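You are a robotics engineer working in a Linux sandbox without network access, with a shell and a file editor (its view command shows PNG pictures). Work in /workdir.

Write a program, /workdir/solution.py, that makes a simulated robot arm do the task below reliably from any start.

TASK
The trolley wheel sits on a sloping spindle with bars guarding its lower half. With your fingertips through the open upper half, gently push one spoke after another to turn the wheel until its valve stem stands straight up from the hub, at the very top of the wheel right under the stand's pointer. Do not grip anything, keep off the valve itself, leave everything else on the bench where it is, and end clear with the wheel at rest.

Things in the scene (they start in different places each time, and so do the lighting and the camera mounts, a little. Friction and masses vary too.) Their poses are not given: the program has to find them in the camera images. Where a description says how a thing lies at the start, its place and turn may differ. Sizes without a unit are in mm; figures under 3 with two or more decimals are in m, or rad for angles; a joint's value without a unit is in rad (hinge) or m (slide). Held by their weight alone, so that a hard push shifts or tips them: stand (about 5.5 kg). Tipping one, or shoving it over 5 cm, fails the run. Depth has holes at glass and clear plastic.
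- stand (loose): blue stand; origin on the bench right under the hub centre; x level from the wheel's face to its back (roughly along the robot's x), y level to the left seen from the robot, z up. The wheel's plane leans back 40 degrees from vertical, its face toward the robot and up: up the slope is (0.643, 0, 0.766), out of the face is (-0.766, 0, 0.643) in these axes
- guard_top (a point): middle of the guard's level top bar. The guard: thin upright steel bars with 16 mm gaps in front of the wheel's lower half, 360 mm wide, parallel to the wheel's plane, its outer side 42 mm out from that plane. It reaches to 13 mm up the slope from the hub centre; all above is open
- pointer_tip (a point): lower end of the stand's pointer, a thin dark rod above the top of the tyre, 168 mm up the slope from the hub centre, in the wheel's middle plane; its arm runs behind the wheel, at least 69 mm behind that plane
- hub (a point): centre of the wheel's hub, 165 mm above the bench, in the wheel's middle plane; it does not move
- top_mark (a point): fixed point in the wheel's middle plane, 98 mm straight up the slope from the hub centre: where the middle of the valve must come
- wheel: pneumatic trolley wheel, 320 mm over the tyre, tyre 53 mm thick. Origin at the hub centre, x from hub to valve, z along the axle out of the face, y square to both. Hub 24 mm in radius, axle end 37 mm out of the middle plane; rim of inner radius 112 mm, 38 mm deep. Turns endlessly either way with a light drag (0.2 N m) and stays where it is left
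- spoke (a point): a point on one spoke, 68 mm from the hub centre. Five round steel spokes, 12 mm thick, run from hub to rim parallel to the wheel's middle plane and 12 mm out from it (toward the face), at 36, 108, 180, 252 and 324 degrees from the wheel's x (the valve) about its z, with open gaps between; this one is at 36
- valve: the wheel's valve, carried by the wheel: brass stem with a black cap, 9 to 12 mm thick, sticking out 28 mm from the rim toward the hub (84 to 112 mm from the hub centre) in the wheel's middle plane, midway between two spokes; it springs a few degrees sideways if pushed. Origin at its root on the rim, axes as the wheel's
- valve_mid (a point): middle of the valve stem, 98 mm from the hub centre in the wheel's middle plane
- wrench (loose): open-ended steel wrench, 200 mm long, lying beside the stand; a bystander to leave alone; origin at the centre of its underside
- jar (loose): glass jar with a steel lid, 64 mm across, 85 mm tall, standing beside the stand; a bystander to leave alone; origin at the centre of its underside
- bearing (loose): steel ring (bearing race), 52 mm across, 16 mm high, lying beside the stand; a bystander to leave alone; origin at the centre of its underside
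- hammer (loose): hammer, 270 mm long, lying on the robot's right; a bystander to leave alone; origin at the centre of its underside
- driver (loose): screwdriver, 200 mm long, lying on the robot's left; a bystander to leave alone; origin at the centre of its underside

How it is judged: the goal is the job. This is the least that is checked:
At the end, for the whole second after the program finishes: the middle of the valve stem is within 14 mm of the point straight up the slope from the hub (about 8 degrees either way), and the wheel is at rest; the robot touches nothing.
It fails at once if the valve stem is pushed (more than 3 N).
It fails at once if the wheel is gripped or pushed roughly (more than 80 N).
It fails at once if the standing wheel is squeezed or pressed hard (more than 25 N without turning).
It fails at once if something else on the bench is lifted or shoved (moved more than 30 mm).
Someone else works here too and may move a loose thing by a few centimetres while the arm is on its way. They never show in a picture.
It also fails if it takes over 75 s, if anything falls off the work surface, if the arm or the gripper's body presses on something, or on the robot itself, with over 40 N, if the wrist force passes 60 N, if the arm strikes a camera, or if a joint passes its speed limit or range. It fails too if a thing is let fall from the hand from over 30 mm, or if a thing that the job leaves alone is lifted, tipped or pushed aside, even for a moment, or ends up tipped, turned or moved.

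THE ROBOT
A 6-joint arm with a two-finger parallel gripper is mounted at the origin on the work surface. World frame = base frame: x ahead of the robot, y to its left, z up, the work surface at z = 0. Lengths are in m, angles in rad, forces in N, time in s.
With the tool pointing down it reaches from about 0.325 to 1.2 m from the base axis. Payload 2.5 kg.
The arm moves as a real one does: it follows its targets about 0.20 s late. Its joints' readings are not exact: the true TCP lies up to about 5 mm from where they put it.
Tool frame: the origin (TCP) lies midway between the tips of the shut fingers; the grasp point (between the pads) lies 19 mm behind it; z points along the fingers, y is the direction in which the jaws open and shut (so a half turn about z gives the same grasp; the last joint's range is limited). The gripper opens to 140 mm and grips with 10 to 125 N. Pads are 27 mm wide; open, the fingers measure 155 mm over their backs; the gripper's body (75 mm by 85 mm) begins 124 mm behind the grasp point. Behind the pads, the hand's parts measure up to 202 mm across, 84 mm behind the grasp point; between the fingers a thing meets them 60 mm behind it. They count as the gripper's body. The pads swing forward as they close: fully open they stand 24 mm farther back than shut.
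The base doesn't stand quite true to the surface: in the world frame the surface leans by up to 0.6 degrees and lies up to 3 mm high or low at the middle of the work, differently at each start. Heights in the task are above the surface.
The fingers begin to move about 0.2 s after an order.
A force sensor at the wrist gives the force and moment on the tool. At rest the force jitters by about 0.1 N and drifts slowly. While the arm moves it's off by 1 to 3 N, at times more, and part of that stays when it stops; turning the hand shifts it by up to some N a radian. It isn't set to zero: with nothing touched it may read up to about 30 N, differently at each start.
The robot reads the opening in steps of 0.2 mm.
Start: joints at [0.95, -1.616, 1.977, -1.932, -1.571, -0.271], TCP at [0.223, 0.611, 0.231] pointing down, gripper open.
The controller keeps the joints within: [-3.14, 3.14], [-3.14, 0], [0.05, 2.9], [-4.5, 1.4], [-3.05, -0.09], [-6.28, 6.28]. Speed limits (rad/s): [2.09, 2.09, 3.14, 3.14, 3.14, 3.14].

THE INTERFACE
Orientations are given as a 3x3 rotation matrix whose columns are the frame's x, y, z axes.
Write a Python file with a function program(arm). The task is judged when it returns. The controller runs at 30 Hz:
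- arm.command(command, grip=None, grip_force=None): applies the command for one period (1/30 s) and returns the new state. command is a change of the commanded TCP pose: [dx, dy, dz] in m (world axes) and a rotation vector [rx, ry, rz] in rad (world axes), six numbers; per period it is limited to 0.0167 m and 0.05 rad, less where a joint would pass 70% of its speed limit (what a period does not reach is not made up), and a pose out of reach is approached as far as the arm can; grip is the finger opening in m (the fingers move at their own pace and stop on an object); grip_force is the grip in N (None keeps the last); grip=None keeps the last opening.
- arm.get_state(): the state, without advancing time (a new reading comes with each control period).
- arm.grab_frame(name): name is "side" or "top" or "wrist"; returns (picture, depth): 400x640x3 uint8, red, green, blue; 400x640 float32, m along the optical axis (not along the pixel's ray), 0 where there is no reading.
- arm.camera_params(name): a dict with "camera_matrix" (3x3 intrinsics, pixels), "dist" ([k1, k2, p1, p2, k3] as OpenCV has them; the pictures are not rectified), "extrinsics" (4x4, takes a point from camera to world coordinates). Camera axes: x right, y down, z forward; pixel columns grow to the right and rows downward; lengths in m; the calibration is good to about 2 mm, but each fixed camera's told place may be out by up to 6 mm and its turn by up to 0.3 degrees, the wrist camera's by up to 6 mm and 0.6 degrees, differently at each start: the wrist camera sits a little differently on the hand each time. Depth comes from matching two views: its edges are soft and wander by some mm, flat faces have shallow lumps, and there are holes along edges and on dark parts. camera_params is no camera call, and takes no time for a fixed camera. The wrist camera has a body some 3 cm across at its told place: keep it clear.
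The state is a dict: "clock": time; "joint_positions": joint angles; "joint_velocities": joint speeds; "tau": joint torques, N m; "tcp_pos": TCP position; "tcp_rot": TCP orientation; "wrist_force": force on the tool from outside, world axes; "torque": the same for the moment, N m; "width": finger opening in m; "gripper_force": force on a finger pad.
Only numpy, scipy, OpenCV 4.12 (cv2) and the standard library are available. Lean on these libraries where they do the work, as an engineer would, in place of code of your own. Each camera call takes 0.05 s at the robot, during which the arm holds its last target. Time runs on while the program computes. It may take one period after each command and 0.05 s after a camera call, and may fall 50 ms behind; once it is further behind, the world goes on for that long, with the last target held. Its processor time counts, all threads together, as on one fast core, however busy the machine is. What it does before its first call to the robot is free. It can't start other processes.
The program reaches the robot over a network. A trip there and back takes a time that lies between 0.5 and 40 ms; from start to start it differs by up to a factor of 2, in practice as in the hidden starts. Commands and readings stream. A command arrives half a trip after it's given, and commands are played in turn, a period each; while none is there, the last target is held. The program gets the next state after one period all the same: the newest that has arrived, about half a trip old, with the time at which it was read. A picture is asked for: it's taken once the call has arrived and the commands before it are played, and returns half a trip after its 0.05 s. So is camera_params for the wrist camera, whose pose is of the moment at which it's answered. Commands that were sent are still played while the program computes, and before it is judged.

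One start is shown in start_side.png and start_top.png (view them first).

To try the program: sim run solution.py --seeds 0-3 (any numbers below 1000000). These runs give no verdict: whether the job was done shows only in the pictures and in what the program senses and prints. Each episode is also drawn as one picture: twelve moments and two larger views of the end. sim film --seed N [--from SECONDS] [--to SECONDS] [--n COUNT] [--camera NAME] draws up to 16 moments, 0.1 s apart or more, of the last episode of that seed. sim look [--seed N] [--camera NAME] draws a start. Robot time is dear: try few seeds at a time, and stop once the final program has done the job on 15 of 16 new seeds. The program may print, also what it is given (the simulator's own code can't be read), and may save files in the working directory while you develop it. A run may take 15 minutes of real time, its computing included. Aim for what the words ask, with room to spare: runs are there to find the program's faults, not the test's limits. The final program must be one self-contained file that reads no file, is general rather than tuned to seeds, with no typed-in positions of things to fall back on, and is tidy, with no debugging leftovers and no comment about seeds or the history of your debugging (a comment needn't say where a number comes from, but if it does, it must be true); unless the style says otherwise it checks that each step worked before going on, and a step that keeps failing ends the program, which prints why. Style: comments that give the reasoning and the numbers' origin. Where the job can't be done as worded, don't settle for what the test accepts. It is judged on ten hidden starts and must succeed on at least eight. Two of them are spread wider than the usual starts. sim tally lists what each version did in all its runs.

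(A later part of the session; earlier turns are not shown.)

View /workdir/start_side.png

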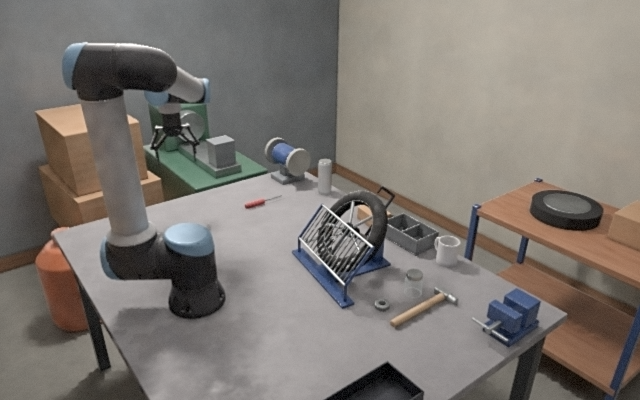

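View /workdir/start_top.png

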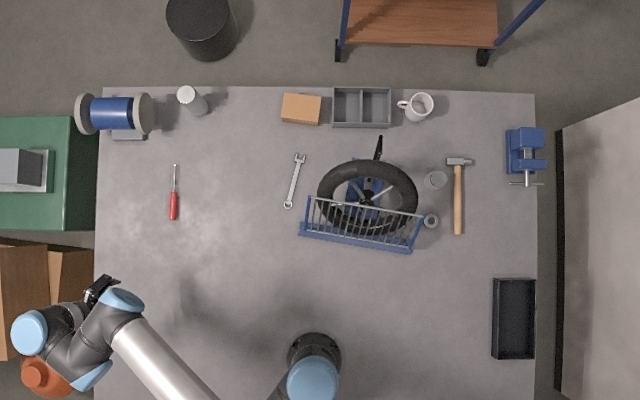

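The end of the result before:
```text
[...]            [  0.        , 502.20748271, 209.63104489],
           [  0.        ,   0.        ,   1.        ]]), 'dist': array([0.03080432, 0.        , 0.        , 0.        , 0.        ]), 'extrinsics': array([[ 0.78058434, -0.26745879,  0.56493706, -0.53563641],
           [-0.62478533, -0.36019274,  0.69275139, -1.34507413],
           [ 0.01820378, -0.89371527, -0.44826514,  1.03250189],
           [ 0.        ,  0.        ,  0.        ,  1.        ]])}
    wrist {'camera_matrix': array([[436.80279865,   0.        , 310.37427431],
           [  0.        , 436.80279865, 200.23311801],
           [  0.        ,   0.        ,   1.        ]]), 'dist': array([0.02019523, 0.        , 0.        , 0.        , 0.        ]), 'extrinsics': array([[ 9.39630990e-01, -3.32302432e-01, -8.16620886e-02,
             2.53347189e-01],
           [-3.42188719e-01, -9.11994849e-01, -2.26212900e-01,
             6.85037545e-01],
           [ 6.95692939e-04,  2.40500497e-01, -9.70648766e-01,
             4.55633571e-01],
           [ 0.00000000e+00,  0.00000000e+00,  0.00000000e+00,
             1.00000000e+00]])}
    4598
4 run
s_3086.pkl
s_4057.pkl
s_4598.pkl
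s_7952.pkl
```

```bash
cd /workdir; cat > v0.py <<'E'
import numpy as np, cv2, pickle, glob
rows=[]
for f in sorted(glob.glob('d/s_*.pkl')):
    o=pickle.load(open(f,'rb')); im,d,c=o['top']
    K=c['camera_matrix'];T=c['extrinsics']
    uv=np.stack(np.meshgrid(np.arange(640.),np.arange(400.)),-1).reshape(-1,1,2)
    r=cv2.undistortPoints(uv,K,c['dist']).reshape(400,640,2)
    P=np.dstack([r*d[...,None],d])@T[:3,:3].T+T[:3,3]
    z=cv2.applyColorMap(np.clip(P[...,2]/0.35*255,0,255).astype(np.uint8),cv2.COLORMAP_TURBO); z[d==0]=0
    rows.append(np.hstack([cv2.resize(a[100:290,210:470],None,fx=2,fy=2,interpolation=cv2.INTER_CUBIC) for a in (im[...,::-1],z)]))
cv2.imwrite('pics/a.png',np.vstack(rows))
E
python3 v0.py
```

View /workdir/pics/a.png

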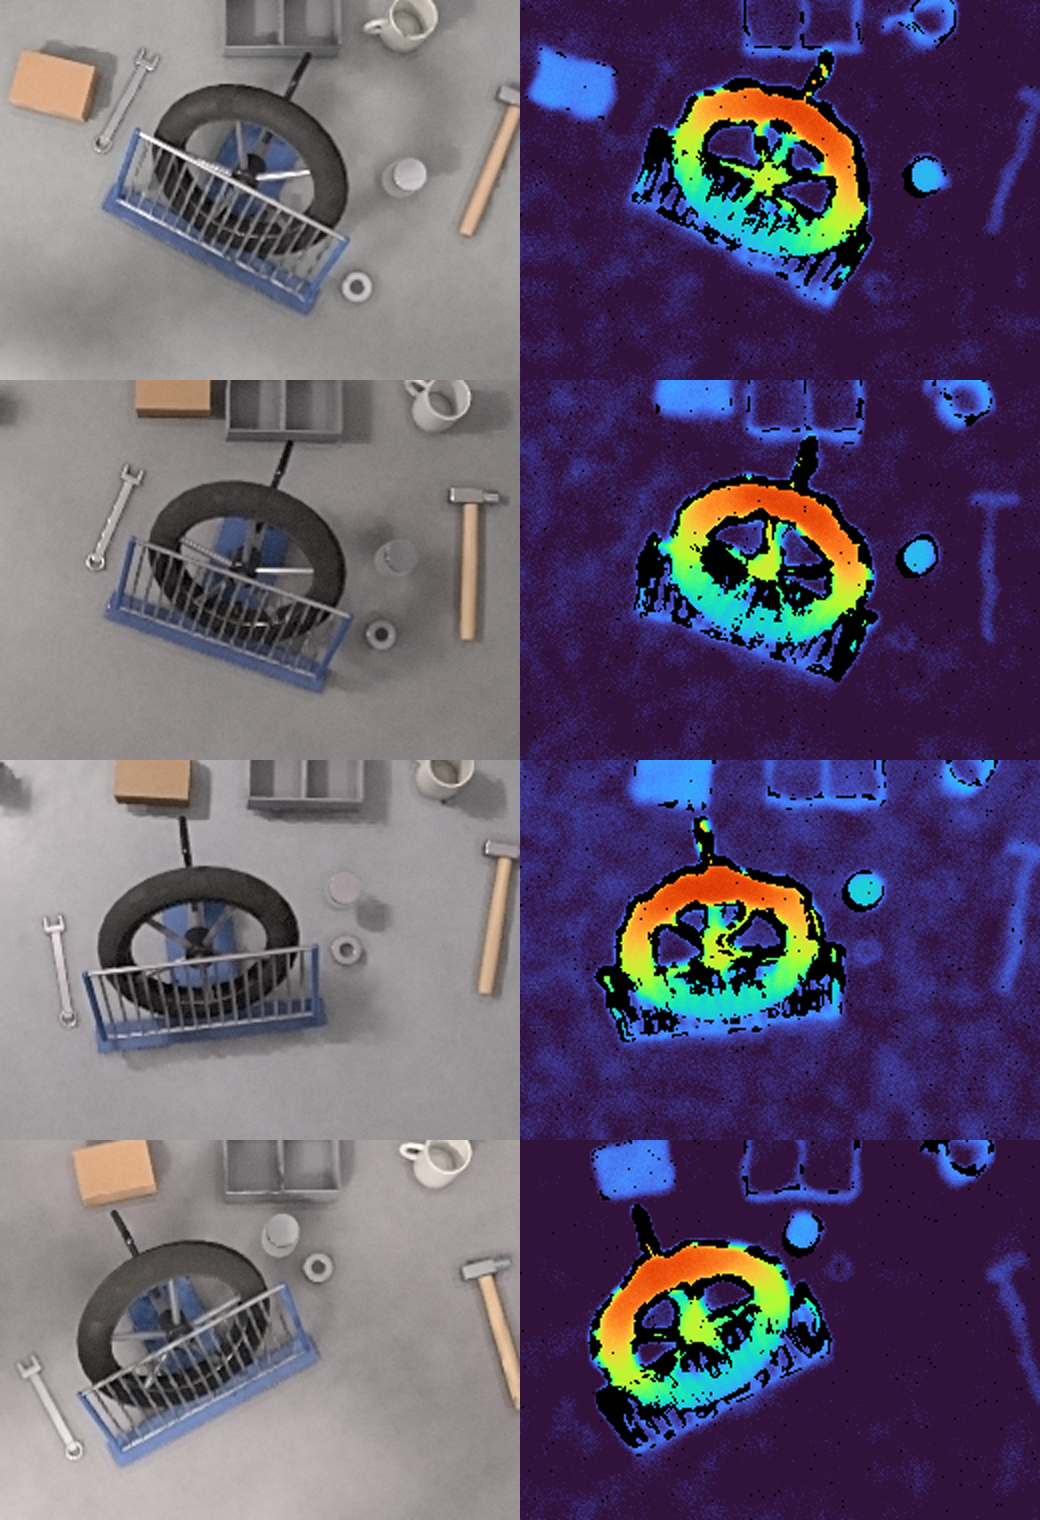

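```bash
cd /workdir; cat > lib0.py <<'E'
import numpy as np, cv2
from scipy.optimize import least_squares
from scipy.spatial.transform import Rotation as Rot
from scipy.ndimage import gaussian_filter
LEAN=np.radians(40)
def axes(yaw,lean=LEAN):
    # columns: right (seen from robot), up slope, out of face
    A=np.array([[0,-1,0],[np.sin(lean),0,np.cos(lean)],[-np.cos(lean),0,np.sin(lean)]]).T
    return Rot.from_euler('z',yaw).as_matrix()@A
def cloud(d,c,step=1):
    v,u=np.nonzero(d[::step,::step]>0); v=v*step;u=u*step
    r=cv2.undistortPoints(np.stack([u,v],-1).astype(float)[:,None],c['camera_matrix'],c['dist'])[:,0]
    z=d[v,u][:,None].astype(float);T=c['extrinsics']
    return np.hstack([r*z,z])@T[:3,:3].T+T[:3,3]
def vote(P):
    P=P[(P[:,2]>0.13)&(P[:,2]<0.31)&(P[:,0]>0.25)&(P[:,0]<1.2)&(abs(P[:,1])<0.7)]
    v=(P[:,2]-0.165-0.02*np.sin(LEAN))/np.cos(LEAN); ok=abs(v)<0.135; P=P[ok];v=v[ok]
    u=np.sqrt(0.135**2-v**2); best=(0,)
    for yaw in np.radians(np.arange(-70,71,5)):
        A=axes(yaw)
        H=np.vstack([P-np.stack([s*u,v,0*v+0.02],-1)@A.T for s in (1,-1)])
        h,xe,ye=np.histogram2d(H[:,0],H[:,1],[95,140],[[.25,1.2],[-.7,.7]])
        h=gaussian_filter(h,1.2); i,j=np.unravel_index(h.argmax(),h.shape)
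        if h[i,j]>best[0]: best=(h[i,j],xe[i]+.005,ye[j]+.005,yaw)
    return best
def fit(P,x,R=0.1335,r=0.0265):
    def res(x,P):
        q=(P-x[:3])@axes(x[3]); return np.hypot(np.hypot(q[:,0],q[:,1])-R,q[:,2])-r
    for g in (0.025,0.012,0.008):
        q=(P-x[:3])@axes(x[3]); Q=P[(abs(res(x,P))<g)&(q[:,1]>0.02)]
        x=least_squares(res,x,args=(Q,),loss='soft_l1',f_scale=0.002).x
    return x,len(Q),res(x,Q).std()
DH=[(0.1807,0,np.pi/2),(0,-0.6127,0),(0,-0.57155,0),(0.17415,0,np.pi/2),(0.11985,0,-np.pi/2),(0.11655,0,0)]
def fk(q):
    T=np.diag([-1.,-1,1,1]);o=[]
    for t,(d,a,al) in zip(q,DH):
        c,s,ca,sa=np.cos(t),np.sin(t),np.cos(al),np.sin(al)
        T=T@np.array([[c,-s*ca,s*sa,a*c],[s,c*ca,-c*sa,a*s],[0,sa,ca,d],[0,0,0,1]]);o.append(T)
    return o
E
cat > v1.py <<'E'
from lib0 import *
import pickle,glob
np.set_printoptions(precision=3,suppress=True,linewidth=150)
hubs=[]
for f in sorted(glob.glob('d/s_*.pkl')):
    o=pickle.load(open(f,'rb')); im,d,c=o['top']; P=cloud(d,c); b=vote(P); x=fit(P,np.array([b[1],b[2],.165,b[3]])); print(np.array(b),x); hubs.append(x[0])
s=o['s'];q0=s['joint_positions'];F=fk(q0)[-1]
T=np.eye(4);T[:3,:3]=s['tcp_rot'];T[:3,3]=s['tcp_pos'];X=np.linalg.inv(F)@T;print(X)
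print(np.linalg.inv(T)@o['wrist'][2]['extrinsics'])
def ik(p,R):
    def res(q):
        T=fk(q)[-1]@X; return np.r_[T[:3,3]-p,Rot.from_matrix(T[:3,:3]@R.T).as_rotvec()]
    r=least_squares(res,[-.4,-1.6,2.3,-2.5,-1.57,-1.5]);return r.x,r.cost
for x in hubs+[np.array([.52,0,.165,.5]),np.array([.52,0,.165,-.5])]:
  print(x)
  for tilt in (0,15,25):
   for w in (0,.06,.15):
    A=axes(x[3]); B=axes(x[3],LEAN+np.radians(tilt)); R=np.stack([B[:,1],B[:,0],-B[:,2]],1)
    q,c=ik(x[:3]+A@[0,.05,0]+B[:,2]*w,R); print(tilt,w,q,c<1e-8,fk(q)[3][:3,3])
E
python3 v1.py
```

```text
[71.852  0.595 -0.075 -0.524] (array([ 0.592, -0.084,  0.162, -0.486]), 1631, np.float64(0.003266900746038292))
[67.586  0.575 -0.075 -0.349] (array([ 0.576, -0.081,  0.163, -0.316]), 1684, np.float64(0.00336779892635974))
[51.948  0.535  0.025  0.087] (array([0.549, 0.014, 0.168, 0.151]), 1585, np.float64(0.0034218891340404545))
[79.587  0.575  0.045  0.524] (array([0.572, 0.044, 0.158, 0.483]), 1709, np.float64(0.0031519736108562685))
[[ 0.     1.     0.     0.   ]
 [-1.     0.    -0.     0.   ]
 [-0.     0.     1.     0.243]
 [ 0.     0.     0.     1.   ]]
[[ 0.001 -0.971 -0.241  0.08 ]
 [ 1.     0.     0.001  0.003]
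 [-0.001 -0.241  0.971 -0.224]
 [ 0.     0.     0.     1.   ]]
[ 0.592 -0.084  0.162 -0.486]
0 0 [-0.4   -1.735  2.627 -3.333 -1.636  0.055] True [0.306 0.06  0.34 ]
0 0.06 [-0.387 -1.932  2.647 -3.157 -1.647  0.064] True [0.265 0.08  0.379]
0 0.15 [-0.356 -2.221  2.638 -2.856 -1.67   0.083] True [0.203 0.11  0.437]
15 0 [-0.415 -1.817  2.472 -2.836 -1.611  0.058] True [0.348 0.037 0.427]
15 0.06 [-0.408 -1.959  2.455 -2.676 -1.615  0.064] True [0.318 0.052 0.476]
15 0.15 [-0.396 -2.141  2.401 -2.439 -1.622  0.074] True [0.271 0.075 0.55 ]
25 0 [-0.423 -1.8    2.356 -2.562 -1.597  0.057] True [0.387 0.017 0.476]
25 0.06 [-0.42  -1.907  2.319 -2.418 -1.599  0.06 ] True [0.365 0.028 0.53 ]
25 0.15 [-0.413 -2.036  2.241 -2.211 -1.601  0.066] True [0.331 0.045 0.612]
[ 0.576 -0.081  0.163 -0.316]
0 0 [-0.545 -1.829  2.682 -3.284 -1.396 -0.149] True [0.278 0.035 0.342]
0 0.06 [-0.587 -2.073  2.702 -3.054 -1.364 -0.177] True [0.236 0.052 0.381]
0 0.15 [-0.696 -2.462  2.683 -2.628 -1.283 -0.251] True [0.174 0.082 0.441]
15 0 [-0.503 -1.884  2.51  -2.8   -1.464 -0.153] True [0.324 0.02  0.429]
15 0.06 [-0.522 -2.041  2.492 -2.623 -1.453 -0.169] True [0.292 0.033 0.478]
15 0.15 [-0.559 -2.243  2.433 -2.358 -1.432 -0.2  ] True [0.245 0.052 0.552]
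25 0 [-0.479 -1.852  2.387 -2.538 -1.502 -0.148] True [0.366 0.006 0.478]
25 0.06 [-0.489 -1.964  2.349 -2.386 -1.498 -0.157] True [0.342 0.015 0.532]
25 0.15 [-0.507 -2.1    2.268 -2.168 -1.49  -0.174] True [0.307 0.029 0.614]
[0.549 0.014 0.168 0.151]
0 0 [-0.67  -2.041  2.732 -2.945 -0.976 -0.604] True [0.236 0.035 0.363]
0 0.06 [-0.828 -2.36   2.721 -2.519 -0.882 -0.763] True [0.196 0.044 0.41 ]
0 0.15 [-1.265 -2.804  2.576 -1.525 -0.712 -1.332] True [0.16  0.073 0.513]
15 0 [-0.511 -2.013  2.547 -2.61  -1.211 -0.568] True [0.286 0.039 0.444]
15 0.06 [-0.581 -2.178  2.514 -2.387 -1.177 -0.634] True [0.254 0.041 0.495]
15 0.15 [-0.721 -2.382  2.43  -2.042 -1.116 -0.772] True [0.21  0.047 0.575]
25 0 [-0.425 -1.948  2.423 -2.418 -1.339 -0.531] True [0.329 0.042 0.489]
25 0.06 [-0.462 -2.062  2.376 -2.249 -1.325 -0.567] True [0.306 0.042 0.544]
25 0.15 [-0.528 -2.193  2.282 -2.008 -1.302 -0.631] True [0.271 0.043 0.628]
[0.572 0.044 0.158 0.483]
0 0 [-0.692 -1.941  2.656 -2.716 -0.786 -0.994] True [0.273 0.    0.377]
0 0.06 [-0.838 -2.177  2.634 -2.314 -0.734 -1.193] True [ 0.239 -0.005  0.432]
0 0.15 [-1.112 -2.436  2.525 -1.631 -0.698 -1.608] True [ 0.202 -0.015  0.527]
15 0 [-0.516 -1.925  2.492 -2.5   -1.067 -0.905] True [0.32  0.018 0.448]
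15 0.06 [-0.597 -2.069  2.457 -2.278 -1.04  -0.993] True [0.293 0.011 0.502]
15 0.15 [-0.742 -2.238  2.372 -1.937 -1.001 -1.156] True [0.256 0.002 0.586]
25 0 [-0.408 -1.873  2.38  -2.363 -1.236 -0.843] True [0.36  0.034 0.488]
25 0.06 [-0.456 -1.978  2.333 -2.195 -1.223 -0.891] True [0.34  0.027 0.545]
25 0.15 [-0.537 -2.099  2.24  -1.951 -1.202 -0.975] True [0.31  0.018 0.63 ]
[0.52  0.    0.165 0.5  ]
0 0 [-0.923 -2.16   2.664 -2.249 -0.711 -1.343] True [ 0.235 -0.022  0.414]
0 0.06 [-1.099 -2.347  2.596 -1.786 -0.699 -1.614] True [ 0.212 -0.032  0.477]
0 0.15 [-1.402 -2.47   2.448 -1.179 -0.761 -2.063] True [ 0.187 -0.061  0.575]
15 0 [-0.703 -2.077  2.525 -2.265 -1.006 -1.132] True [ 0.279 -0.008  0.469]
15 0.06 [-0.806 -2.208  2.469 -2.013 -0.984 -1.251] True [ 0.256 -0.015  0.526]
15 0.15 [-0.984 -2.339  2.352 -1.645 -0.963 -1.465] True [ 0.226 -0.025  0.614]
25 0 [-0.566 -2.004  2.426 -2.214 -1.192 -1.023] True [0.316 0.005 0.503]
25 0.06 [-0.627 -2.102  2.365 -2.032 -1.179 -1.087] True [ 0.298 -0.     0.56 ]
25 0.15 [-0.729 -2.205  2.253 -1.774 -1.161 -1.197] True [ 0.271 -0.009  0.647]
[ 0.52   0.     0.165 -0.5  ]
0 0 [-0.196 -1.887  2.708 -3.241 -1.802  0.199] True [0.229 0.132 0.345]
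0 0.06 [-0.139 -2.087  2.701 -3.025 -1.845  0.238] True [0.187 0.15  0.384]
0 0.15 [-0.012 -2.327  2.651 -2.706 -1.938  0.329] True [0.123 0.173 0.444]
15 0 [-0.257 -1.98   2.558 -2.745 -1.709  0.2  ] True [0.272 0.109 0.431]
15 0.06 [-0.23  -2.12   2.521 -2.565 -1.724  0.223] True [0.241 0.123 0.48 ]
15 0.15 [-0.177 -2.279  2.44  -2.317 -1.754  0.267] True [0.194 0.142 0.555]
25 0 [-0.291 -1.96   2.448 -2.486 -1.658  0.19 ] True [0.311 0.089 0.48 ]
25 0.06 [-0.277 -2.065  2.396 -2.329 -1.665  0.203] True [0.288 0.099 0.534]
25 0.15 [-0.251 -2.179  2.298 -2.113 -1.675  0.227] True [0.254 0.115 0.616]
```

```bash
cd /workdir; (cat lib0.py; cat <<'E'
import pickle
class M:
    def __init__(s,arm):
        s.arm=arm; st=arm.get_state(); s.p=st['tcp_pos'].copy(); s.R=Rot.from_matrix(st['tcp_rot'])
    def go(s,p,R,T,lift=0,grip=None):
        R=Rot.from_matrix(R); n=int(T*30); p0=s.p.copy();R0=s.R; rv=(R*R0.inv()).as_rotvec()
        for i in range(1,n+1):
            t=i/n; a=t*t*(3-2*t); pp=p0+(p-p0)*a+[0,0,lift*4*a*(1-a)]; RR=Rot.from_rotvec(rv*a)*R0
            s.arm.command(np.r_[pp-s.p,(RR*s.R.inv()).as_rotvec()],grip,20 if grip is not None else None); s.p=pp;s.R=RR
        for i in range(15): st=s.arm.command(np.zeros(6))
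        print(st['clock'],st['tcp_pos']-p,st['joint_positions'],st['width'],st['wrist_force'])
def program(arm):
    np.set_printoptions(precision=4,suppress=True)
    im,d=arm.grab_frame('top');c=arm.camera_params('top');P=cloud(d,c);b=vote(P);x=fit(P,np.array([b[1],b[2],.165,b[3]]))[0]
    k=int(abs(c['extrinsics'][0,3])*1e6)%10000; print(k,x)
    A=axes(x[3]);B=axes(x[3],LEAN+np.radians(15));R=np.stack([-B[:,1],-B[:,0],-B[:,2]],1)
    m=M(arm);out={'x':x,'v':[]}
    def snap():
        im,d=arm.grab_frame('wrist');out['v'].append((im,d,arm.camera_params('wrist'),arm.get_state()))
    m.go(x[:3]+A@[0,.03,.16],R,4.5,.12);snap()
    m.go(x[:3]+A@[0,.03,.16],R,1.5,0,0.0);snap()
    m.go(x[:3]+A@[0,.075,.075],R,1.2);snap()
    m.go(x[:3]+A@[0,.12,.12],R,1.2);snap()
    pickle.dump(out,open(f'/workdir/d/w_{k}.pkl','wb'))
E
) > p1.py; sim run p1.py --seeds 0-3
cat > v2.py <<'E'
import numpy as np, cv2, pickle, glob
for f in sorted(glob.glob('d/w_*.pkl')):
    o=pickle.load(open(f,'rb'));rows=[]
    for im,d,c,s in o['v']:
        z=cv2.applyColorMap(np.clip((d-.15)/0.35*255,0,255).astype(np.uint8),cv2.COLORMAP_TURBO); z[d==0]=0
        rows.append(np.hstack([im[...,::-1],z]))
    cv2.imwrite('pics/'+f[2:-4]+'.png',np.vstack(rows))
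E
python3 v2.py; ls pics
```

```text
seed 0: ran (12.13 s, 0.07 s of it while the program computed)
  peaks (forces smoothed over 0.04 s; joint_speed as a share of its limit): {'wrist_N': 0.47, 'joint_speed': 0.33}
  printed:
    3086 [ 0.592  -0.0839  0.1622 -0.4859]
    5.1333 [-0.  0.  0.] [-0.3785 -2.2324  2.498  -2.4445 -1.6323 -3.0534] 0.14007 [  4.7263  10.4976 -18.8436]
    7.2083 [0. 0. 0.] [-0.3786 -2.2324  2.4981 -2.4446 -1.6322 -3.0536] 0.0 [  4.7048  10.5125 -18.7549]
    8.9833 [-0.0001  0.      0.    ] [-0.4063 -1.9954  2.4391 -2.6238 -1.6164 -3.0763] 0.0 [  4.6955  10.4648 -18.6041]
    10.7583 [ 0. -0. -0.] [-0.405  -2.0619  2.3527 -2.471  -1.6171 -3.0753] 0.0 [  4.8957  10.4125 -18.8428]
seed 1: ran (12.15 s, 0.09 s of it while the program computed)
  peaks (forces smoothed over 0.04 s; joint_speed as a share of its limit): {'wrist_N': 0.47, 'joint_speed': 0.54}
  printed:
    7952 [0.5719 0.0437 0.1576 0.4831]
    5.15 [-0.  0.  0.] [-0.9131 -2.3396  2.4403 -1.7927 -0.9705 -4.5001] 0.14007 [ 1.2217 -9.4202 -4.3466]
    7.225 [-0.  0. -0.] [-0.9131 -2.3395  2.4403 -1.7926 -0.9705 -4.5004] 0.0 [ 1.2894 -9.4694 -4.3938]
    9.0 [-0.0001 -0.     -0.    ] [-0.6171 -2.1023  2.4364 -2.2124 -1.0342 -4.1566] 0.0 [ 1.0393 -9.5819 -4.473 ]
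    10.775 [-0.     -0.     -0.0001] [-0.6315 -2.1539  2.3411 -2.0572 -1.0299 -4.1726] 0.0 [ 1.4012 -9.4768 -4.8809]
seed 2: ran (12.11 s, 0.07 s of it while the program computed)
  peaks (forces smoothed over 0.04 s; joint_speed as a share of its limit): {'wrist_N': 0.48, 'joint_speed': 0.38}
  printed:
    4057 [ 0.5758 -0.0811  0.1634 -0.3161]
    5.1333 [-0.      0.      0.0001] [-0.6117 -2.3774  2.5311 -2.3147 -1.403  -3.3859] 0.14007 [ -0.5295  -3.7869 -15.7546]
    7.2083 [-0.  0.  0.] [-0.6119 -2.3773  2.5312 -2.3147 -1.4029 -3.3862] 0.0 [ -0.4258  -3.8031 -15.572 ]
    8.975 [-0.0001  0.      0.    ] [-0.5262 -2.0795  2.4747 -2.5664 -1.4509 -3.3145] 0.0 [ -0.4218  -3.985  -15.6684]
    10.7417 [ 0. -0.  0.] [-0.5297 -2.1432  2.3844 -2.412  -1.4489 -3.3175] 0.0 [ -0.6369  -3.7314 -15.9741]
seed 3: ran (12.14 s, 0.1 s of it while the program computed)
  peaks (forces smoothed over 0.04 s; joint_speed as a share of its limit): {'wrist_N': 0.48, 'joint_speed': 0.51}
  printed:
    4598 [0.5491 0.0141 0.1684 0.1506]
    5.1583 [-0.      0.      0.0001] [-0.9236 -2.5587  2.5006 -1.8348 -1.0423 -4.1278] 0.14007 [ 4.7584 -0.1871  0.02  ]
    7.2333 [ 0. -0.  0.] [-0.9237 -2.5586  2.5007 -1.8348 -1.0422 -4.1281] 0.0 [ 4.7882 -0.1198  0.1063]
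    9.0 [-0.0001  0.      0.    ] [-0.5989 -2.2159  2.493  -2.3215 -1.1693 -3.793 ] 0.0 [ 4.9212 -0.1961 -0.0728]
    10.7667 [-0.      0.     -0.0001] [-0.6122 -2.2649  2.3943 -2.1688 -1.1633 -3.8058] 0.0 [ 4.8008 -0.2005 -0.1119]
seed 0 drawn, picture: /workdir/pics/film_8_0.png
seed 1 drawn, picture: /workdir/pics/film_8_1.png
seed 2 drawn, picture: /workdir/pics/film_8_2.png
seed 3 drawn, picture: /workdir/pics/film_8_3.png
4 run
a.png
film_8_0.png
film_8_1.png
film_8_2.png
film_8_3.png
look_1.png
w_3086.png
w_4057.png
w_4598.png
w_7952.png
```

View /workdir/pics/w_3086.png

View /workdir/pics/w_4598.png

View /workdir/pics/film_8_3.png

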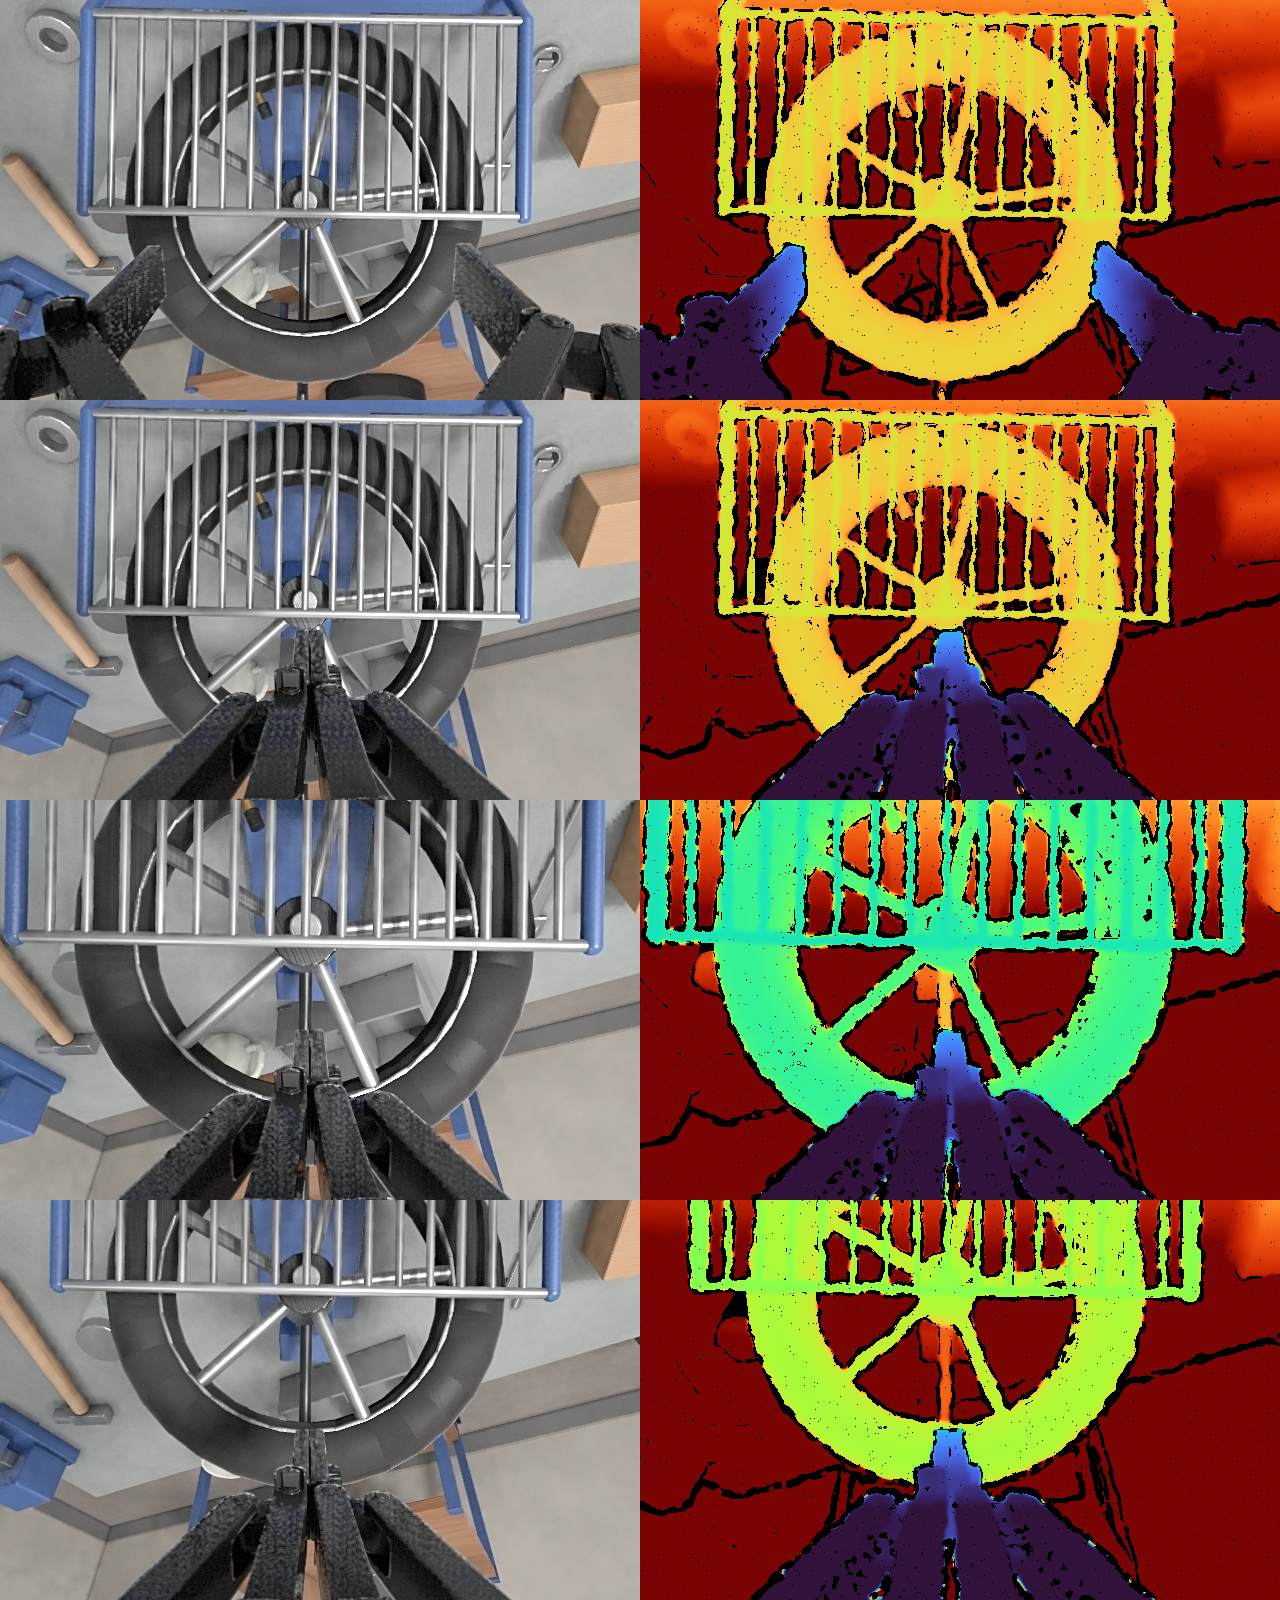

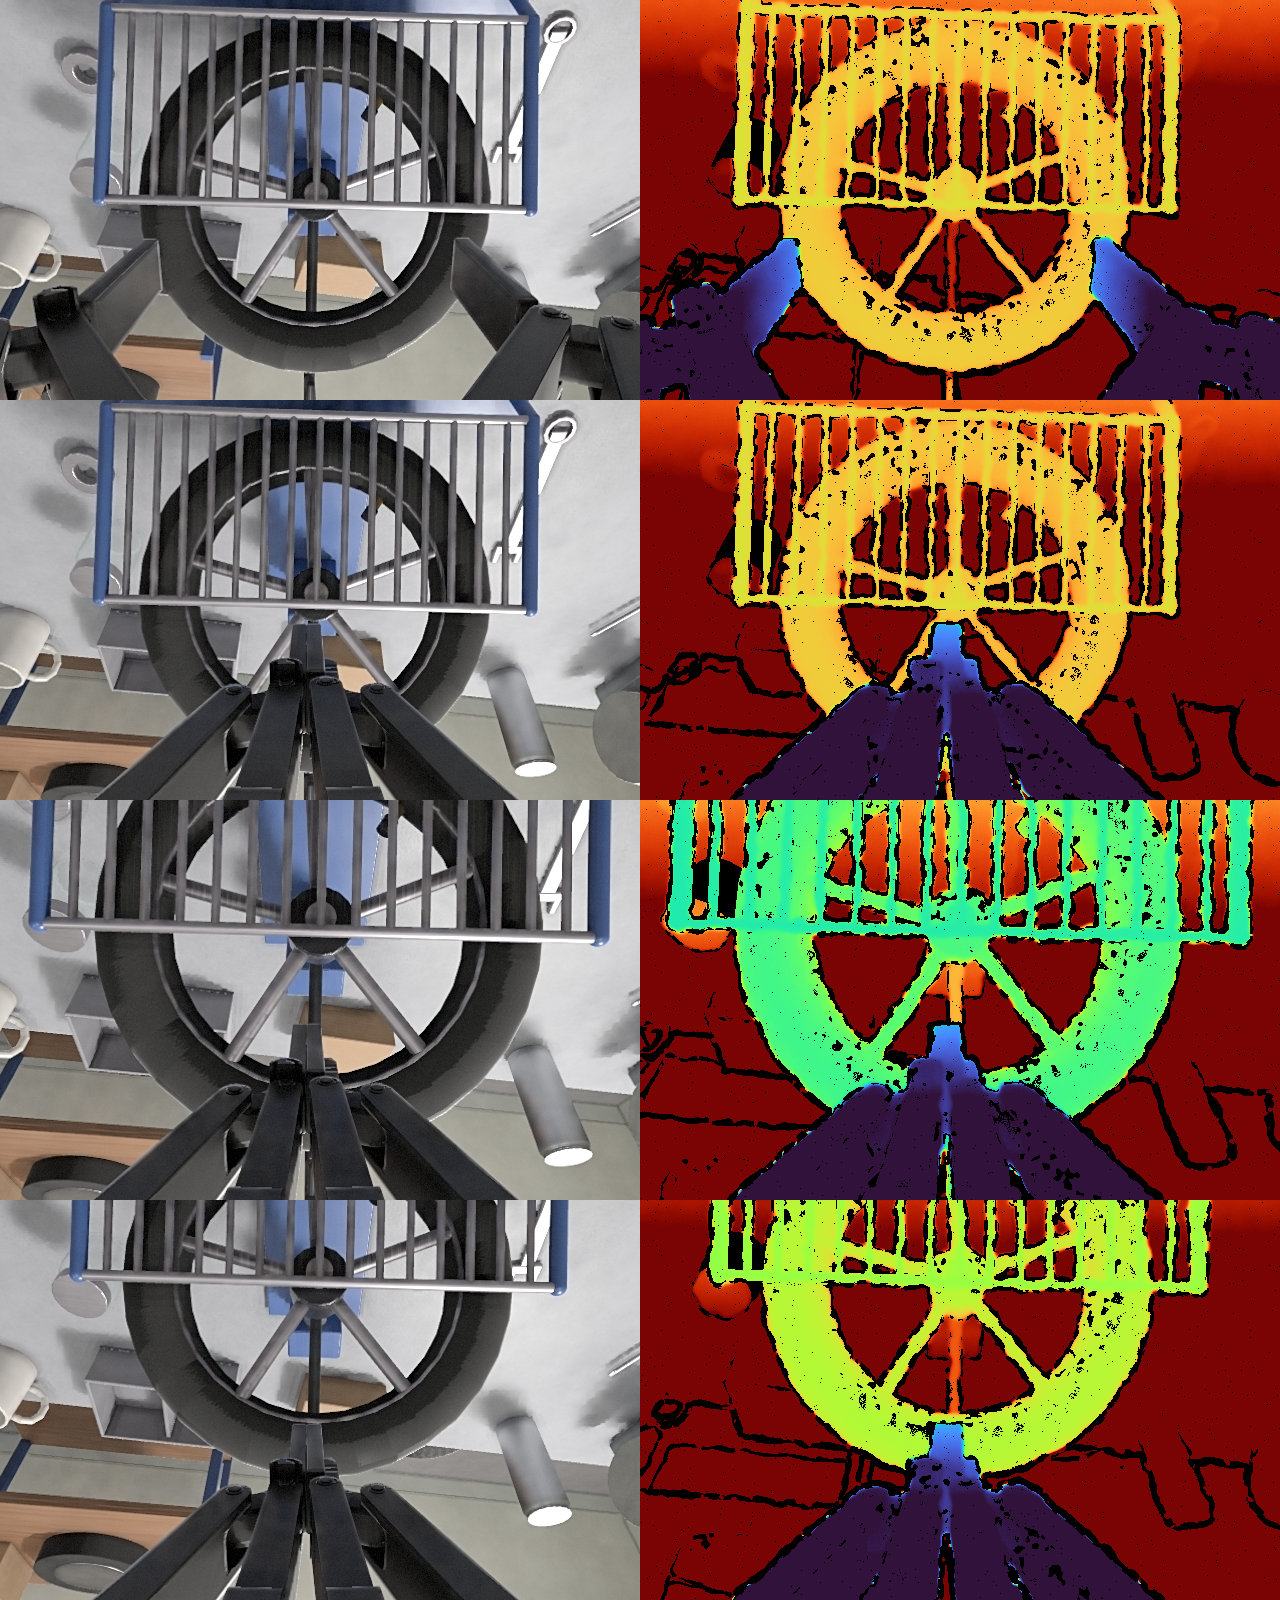

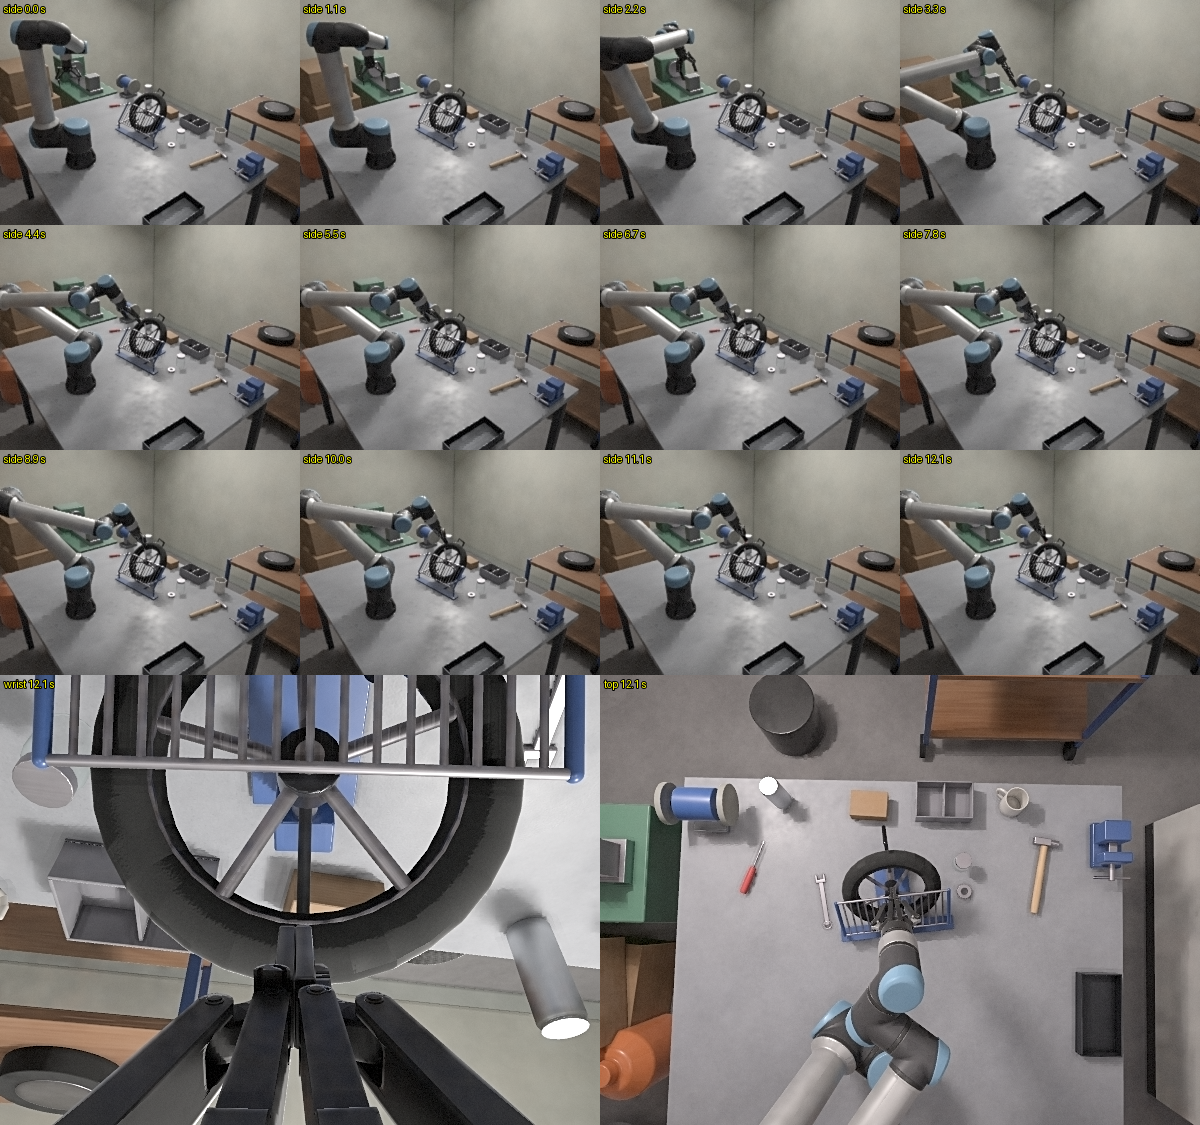

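```bash
cd /workdir; cat > v3.py <<'E'
from lib0 import *
import pickle,glob
np.set_printoptions(precision=2,suppress=True,linewidth=170)
rows=[];tips=[]
for f in sorted(glob.glob('d/w_*.pkl')):
    o=pickle.load(open(f,'rb'));print(f,o['x']*1000);row=[]
    for k,(im,d,c,s) in enumerate(o['v']):
        P=cloud(d,c);T=(P-s['tcp_pos'])@s['tcp_rot']
        Pw=P[T[:,2]>.015][::5]
        x=np.r_[o['x'],LEAN,.1335,.0265]
        def res(x,P):
            q=(P-x[:3])@axes(x[3],x[4]); return np.hypot(np.hypot(q[:,0],q[:,1])-x[5],q[:,2])-x[6]
        for g in (0.025,0.012,0.006):
            q=(Pw-x[:3])@axes(x[3],x[4]); Q=Pw[(abs(res(x,Pw))<g)&(q[:,1]>0.025)]
            x=least_squares(res,x,args=(Q,),loss='soft_l1',f_scale=0.002).x
        A=axes(x[3],x[4]);q=(P-x[:3])@A;r=np.hypot(q[:,0],q[:,1])
        m=(r>.04)&(r<.1)&(q[:,1]>.025)&(q[:,2]>0)&(q[:,2]<.028)
        z=np.exp(5j*np.arctan2(-q[m,0],q[m,1])).mean()
        mb=(abs(q[:,0])<.15)&(q[:,2]>.033)&(q[:,2]<.05)&(q[:,1]>0)
        print(k,x[:3]*1000,np.degrees(x[3:5]),x[5:]*1000,len(Q),round(res(x,Q).std()*1000,2),'phase',np.degrees(np.angle(z))/5,abs(z),np.median(q[m,2]),np.percentile(q[mb,1],98),np.median(q[mb,2]))
        if k in(1,3):
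            for z0 in range(-60,8,4) if (k==3 and f.endswith('86.pkl')) else (-12,-8,-4,0):
                mm=(T[:,2]*1000>z0)&(T[:,2]*1000<z0+4)&(abs(T[:,1])<.05)
                if mm.sum()>3: print('   ',z0,mm.sum(),np.percentile(T[mm,0],[5,50,95])*1000,np.percentile(T[mm,1],[2,50,98])*1000)
        if k==3:
            z=cv2.applyColorMap(np.clip((d-.18)/0.08*255,0,255).astype(np.uint8),cv2.COLORMAP_TURBO); z[d==0]=0
            t=[cv2.resize(a[205:285,275:345],None,fx=4,fy=4,interpolation=cv2.INTER_NEAREST) for a in (cv2.convertScaleAbs(im[...,::-1],alpha=2),z)]
            pts=s['tcp_pos']+np.array([[.0135,-.0075,0],[.0135,.0075,0]])@s['tcp_rot'].T;E=c['extrinsics'];pc=(pts-E[:3,3])@E[:3,:3]
            uv=cv2.projectPoints(pc,np.zeros(3),np.zeros(3),c['camera_matrix'],c['dist'])[0][:,0]
            for a in t:
                for p in uv: cv2.circle(a,tuple(((p-[275,205]+.5)*4).astype(int).tolist()),3,(0,0,255),-1)
            tips.append(np.vstack(t))
        if k in (0,1,3):
            g=np.linspace(-.13,.13,260);U,V=np.meshgrid(g,-g);W=x[:3]+np.stack([U,V,0*U+.003],-1)@A.T;E=c['extrinsics']
            uv=cv2.projectPoints((W.reshape(-1,3)-E[:3,3])@E[:3,:3],np.zeros(3),np.zeros(3),c['camera_matrix'],c['dist'])[0].reshape(260,260,2).astype(np.float32)
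            w=np.full(d.shape,np.nan,np.float32);w[d>0]=q[:,2]
            ww=cv2.remap(w,uv,None,cv2.INTER_NEAREST,borderValue=np.nan);z=cv2.applyColorMap(np.clip(np.nan_to_num(ww+.05)/0.1*255,0,255).astype(np.uint8),cv2.COLORMAP_TURBO); z[np.isnan(ww)]=255
            row+=[cv2.remap(im[...,::-1].copy(),uv,None,cv2.INTER_LINEAR),z]
    rows.append(np.hstack(row))
cv2.imwrite('pics/a.png',np.vstack(rows));cv2.imwrite('pics/b.png',np.hstack(tips))
E
python3 v3.py
```

View /workdir/pics/a.png

View /workdir/pics/b.png

```text
d/w_3086.pkl [ 591.95  -83.94  162.21 -485.86]
0 [590.87 -84.88 167.47] [-28.51  40.47] [133.32  25.42] 4203 1.07 phase 24.530330342647197 0.9851884026859593 0.01500139919533439 0.05424371690523673 0.03851592817511449
1 [591.91 -85.5  167.54] [-28.51  39.93] [132.66  25.65] 2081 1.11 phase 24.864537748008768 0.9763731270905532 0.015382265522472167 0.10004959301257234 0.039170912048113175
    -12 50 [-12.58   9.07   9.6 ] [-3.55  2.98 17.06]
    -8 28 [-14.69   8.03   8.99] [-9.12  3.49 18.76]
    -4 32 [-73.28   0.67   8.  ] [-37.42   3.5   19.19]
    0 26 [-87.84   3.76   7.05] [-25.48   4.04  33.24]
2 [592.1  -84.19 166.78] [-28.4   40.06] [133.1   26.05] 5165 1.02 phase 24.4810679947498 0.973847805873621 0.016494675999659973 0.10517055839801699 0.0403284323914871
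3 [592.86 -84.31 167.32] [-28.47  40.2 ] [132.73  25.99] 5188 1.03 phase 24.341906705945263 0.9778377934608949 0.016185482153652144 0.12298897560186751 0.039955036923988746
    -60 161 [-25.83  10.3   11.78] [-16.97   7.26  35.14]
    -56 140 [-27.82  10.18  10.88] [-29.98   6.13  36.45]
    -52 167 [-32.95   9.56  10.53] [-31.65   5.78  39.27]
    -48 145 [-9.96  9.66 10.44] [-15.17   5.37  28.86]
    -44 130 [-13.38   9.63  10.23] [-31.94   4.32  33.43]
    -40 114 [-51.33   9.62  10.11] [-28.9    4.35  32.45]
    -36 114 [-16.21   9.52  10.11] [-18.92   3.91  40.41]
    -32 95 [-14.39   9.63  10.09] [-13.74   3.68  18.05]
    -28 92 [-6.27  9.49 10.2 ] [-21.61   2.49  16.98]
    -24 82 [-19.56   9.48  10.08] [-39.19   3.45  18.31]
    -20 73 [-11.85   9.46   9.99] [-3.06  3.21 18.44]
    -16 70 [-51.8    9.46   9.93] [-4.71  2.7  35.11]
    -12 51 [-76.26   9.29   9.73] [-39.39   2.18  18.5 ]
    -8 31 [-75.28   8.51   9.  ] [-38.84   2.68   9.86]
    -4 24 [-82.75   7.33   8.38] [-22.8    4.28  42.64]
    0 14 [-78.39   6.71   7.05] [-33.83   2.65   9.03]
    4 10 [-96.9    5.77   6.13] [-32.45   1.    40.79]
d/w_4057.pkl [ 575.84  -81.15  163.39 -316.13]
0 [576.99 -78.36 164.18] [-18.21  40.49] [132.26  25.08] 4068 1.1 phase 6.188536885117547 0.9852492885310303 0.01473185479035861 0.05103765413234358 0.03818853836202074
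1 [577.67 -78.73 163.01] [-18.31  40.05] [132.74  25.81] 2078 1.19 phase 6.55811084348466 0.9798074157941109 0.015442007153929193 0.08654272565597051 0.03928473490615032
    -12 57 [-30.31   9.     9.54] [-34.14   2.22  10.62]
    -8 36 [-11.27   8.6    9.15] [-14.59   2.99  16.35]
    -4 20 [-15.24   7.77   8.39] [-2.9   2.99 17.5 ]
    0 14 [-36.57   6.42   7.35] [-3.71  5.15 17.07]
2 [578.26 -77.77 163.19] [-18.27  40.12] [132.35  26.01] 5164 1.0 phase 6.2841102277011895 0.9772796608368673 0.016479909987840345 0.11018654973289804 0.04025805393939316
3 [578.06 -76.61 163.07] [-18.32  40.21] [132.86  25.51] 5091 1.04 phase 5.902387727412317 0.9782140825247785 0.01543769792126589 0.1177786878614799 0.039428236752366466
    -12 63 [-1.8   8.43  9.17] [-5.15  2.19 10.35]
    -8 44 [-0.64  8.03  8.59] [-4.81  1.91 21.98]
    -4 24 [-24.19   6.31   7.68] [-18.55   1.35   9.4 ]
    0 30 [-5.78  5.59  6.95] [-16.09  -0.32  10.33]
d/w_4598.pkl [549.09  14.07 168.43 150.59]
0 [547.62  21.63 165.24] [ 7.84 39.43] [132.38  25.23] 3988 1.08 phase -33.22571170680392 0.9827716628993536 0.015111811468040698 0.055529474689760897 0.0382174157172087
1 [547.93  21.57 164.74] [ 7.85 39.01] [132.46  25.23] 1933 1.01 phase -33.25647748118881 0.9820024141192619 0.015483149268268088 0.11606831095233024 0.038633619874633554
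    -12 36 [-82.33  13.12  13.89] [-5.62  0.92 44.74]
    -8 22 [-87.85  10.78  13.17] [-24.73   4.26  45.13]
    -4 19 [-15.35  10.42  11.89] [-4.76  3.22 35.17]
    0 22 [-79.79   9.7   11.06] [-4.39  5.66 15.98]
2 [548.04  23.55 163.06] [ 7.82 39.22] [132.48  25.83] 4871 1.01 phase -32.842337593335564 0.9757187484329229 0.01643763911167949 0.10833707762790838 0.03995073186901824
3 [549.26  23.88 164.65] [ 7.8  39.35] [131.67  25.9 ] 4895 0.99 phase -33.003430498400704 0.9801915672858025 0.016120845928604514 0.013390328934978902 0.039587205540516236
    -12 45 [-3.8  12.99 13.65] [-6.77  3.25 24.77]
    -8 33 [-0.87 11.85 12.94] [-6.35  2.73 12.98]
    -4 29 [-82.93   9.82  12.17] [-12.13   0.58  42.52]
    0 18 [-1.49 10.06 10.93] [-6.03  3.52 16.17]
d/w_7952.pkl [571.85  43.73 157.62 483.08]
0 [575.68  30.29 167.23] [27.33 40.27] [132.04  25.29] 4217 1.1 phase -16.47895602315885 0.9814102921783885 0.0151307398190829 0.050818231765469776 0.03851779685273207
1 [576.72  30.81 166.84] [27.37 39.7 ] [131.77  25.66] 2018 1.11 phase -16.87064204903853 0.974421165312101 0.01613220949870997 0.10850460941676213 0.039375822144898966
    -12 50 [-43.11  10.98  11.34] [-9.21 -2.16 11.34]
    -8 35 [-9.71 10.13 10.7 ] [-21.42  -2.02  11.45]
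    -4 17 [-83.9    4.51   9.93] [-10.14  -3.1   14.63]
    0 22 [-10.73   7.91   8.62] [-10.97  -1.96   9.04]
2 [576.02  32.16 165.72] [27.36 40.15] [131.99  25.62] 5088 1.0 phase -16.331828822685175 0.9783568448852227 0.01611698270790399 0.10023277574887851 0.03984693738515843
3 [576.33  32.53 166.  ] [27.44 40.22] [132.22  25.87] 5274 1.03 phase -16.56104239208359 0.9771665283396755 0.015998655363744656 0.12182694141103459 0.03970605251274323
    -12 45 [-7.4  10.42 11.28] [-24.53  -2.91   9.33]
    -8 26 [-21.44   9.7   10.46] [-35.07  -3.85  11.54]
    -4 21 [-23.96   8.22   9.5 ] [-24.24   0.05  24.93]
    0 16 [-3.91  7.49  8.34] [-24.12  -4.13   4.22]
```

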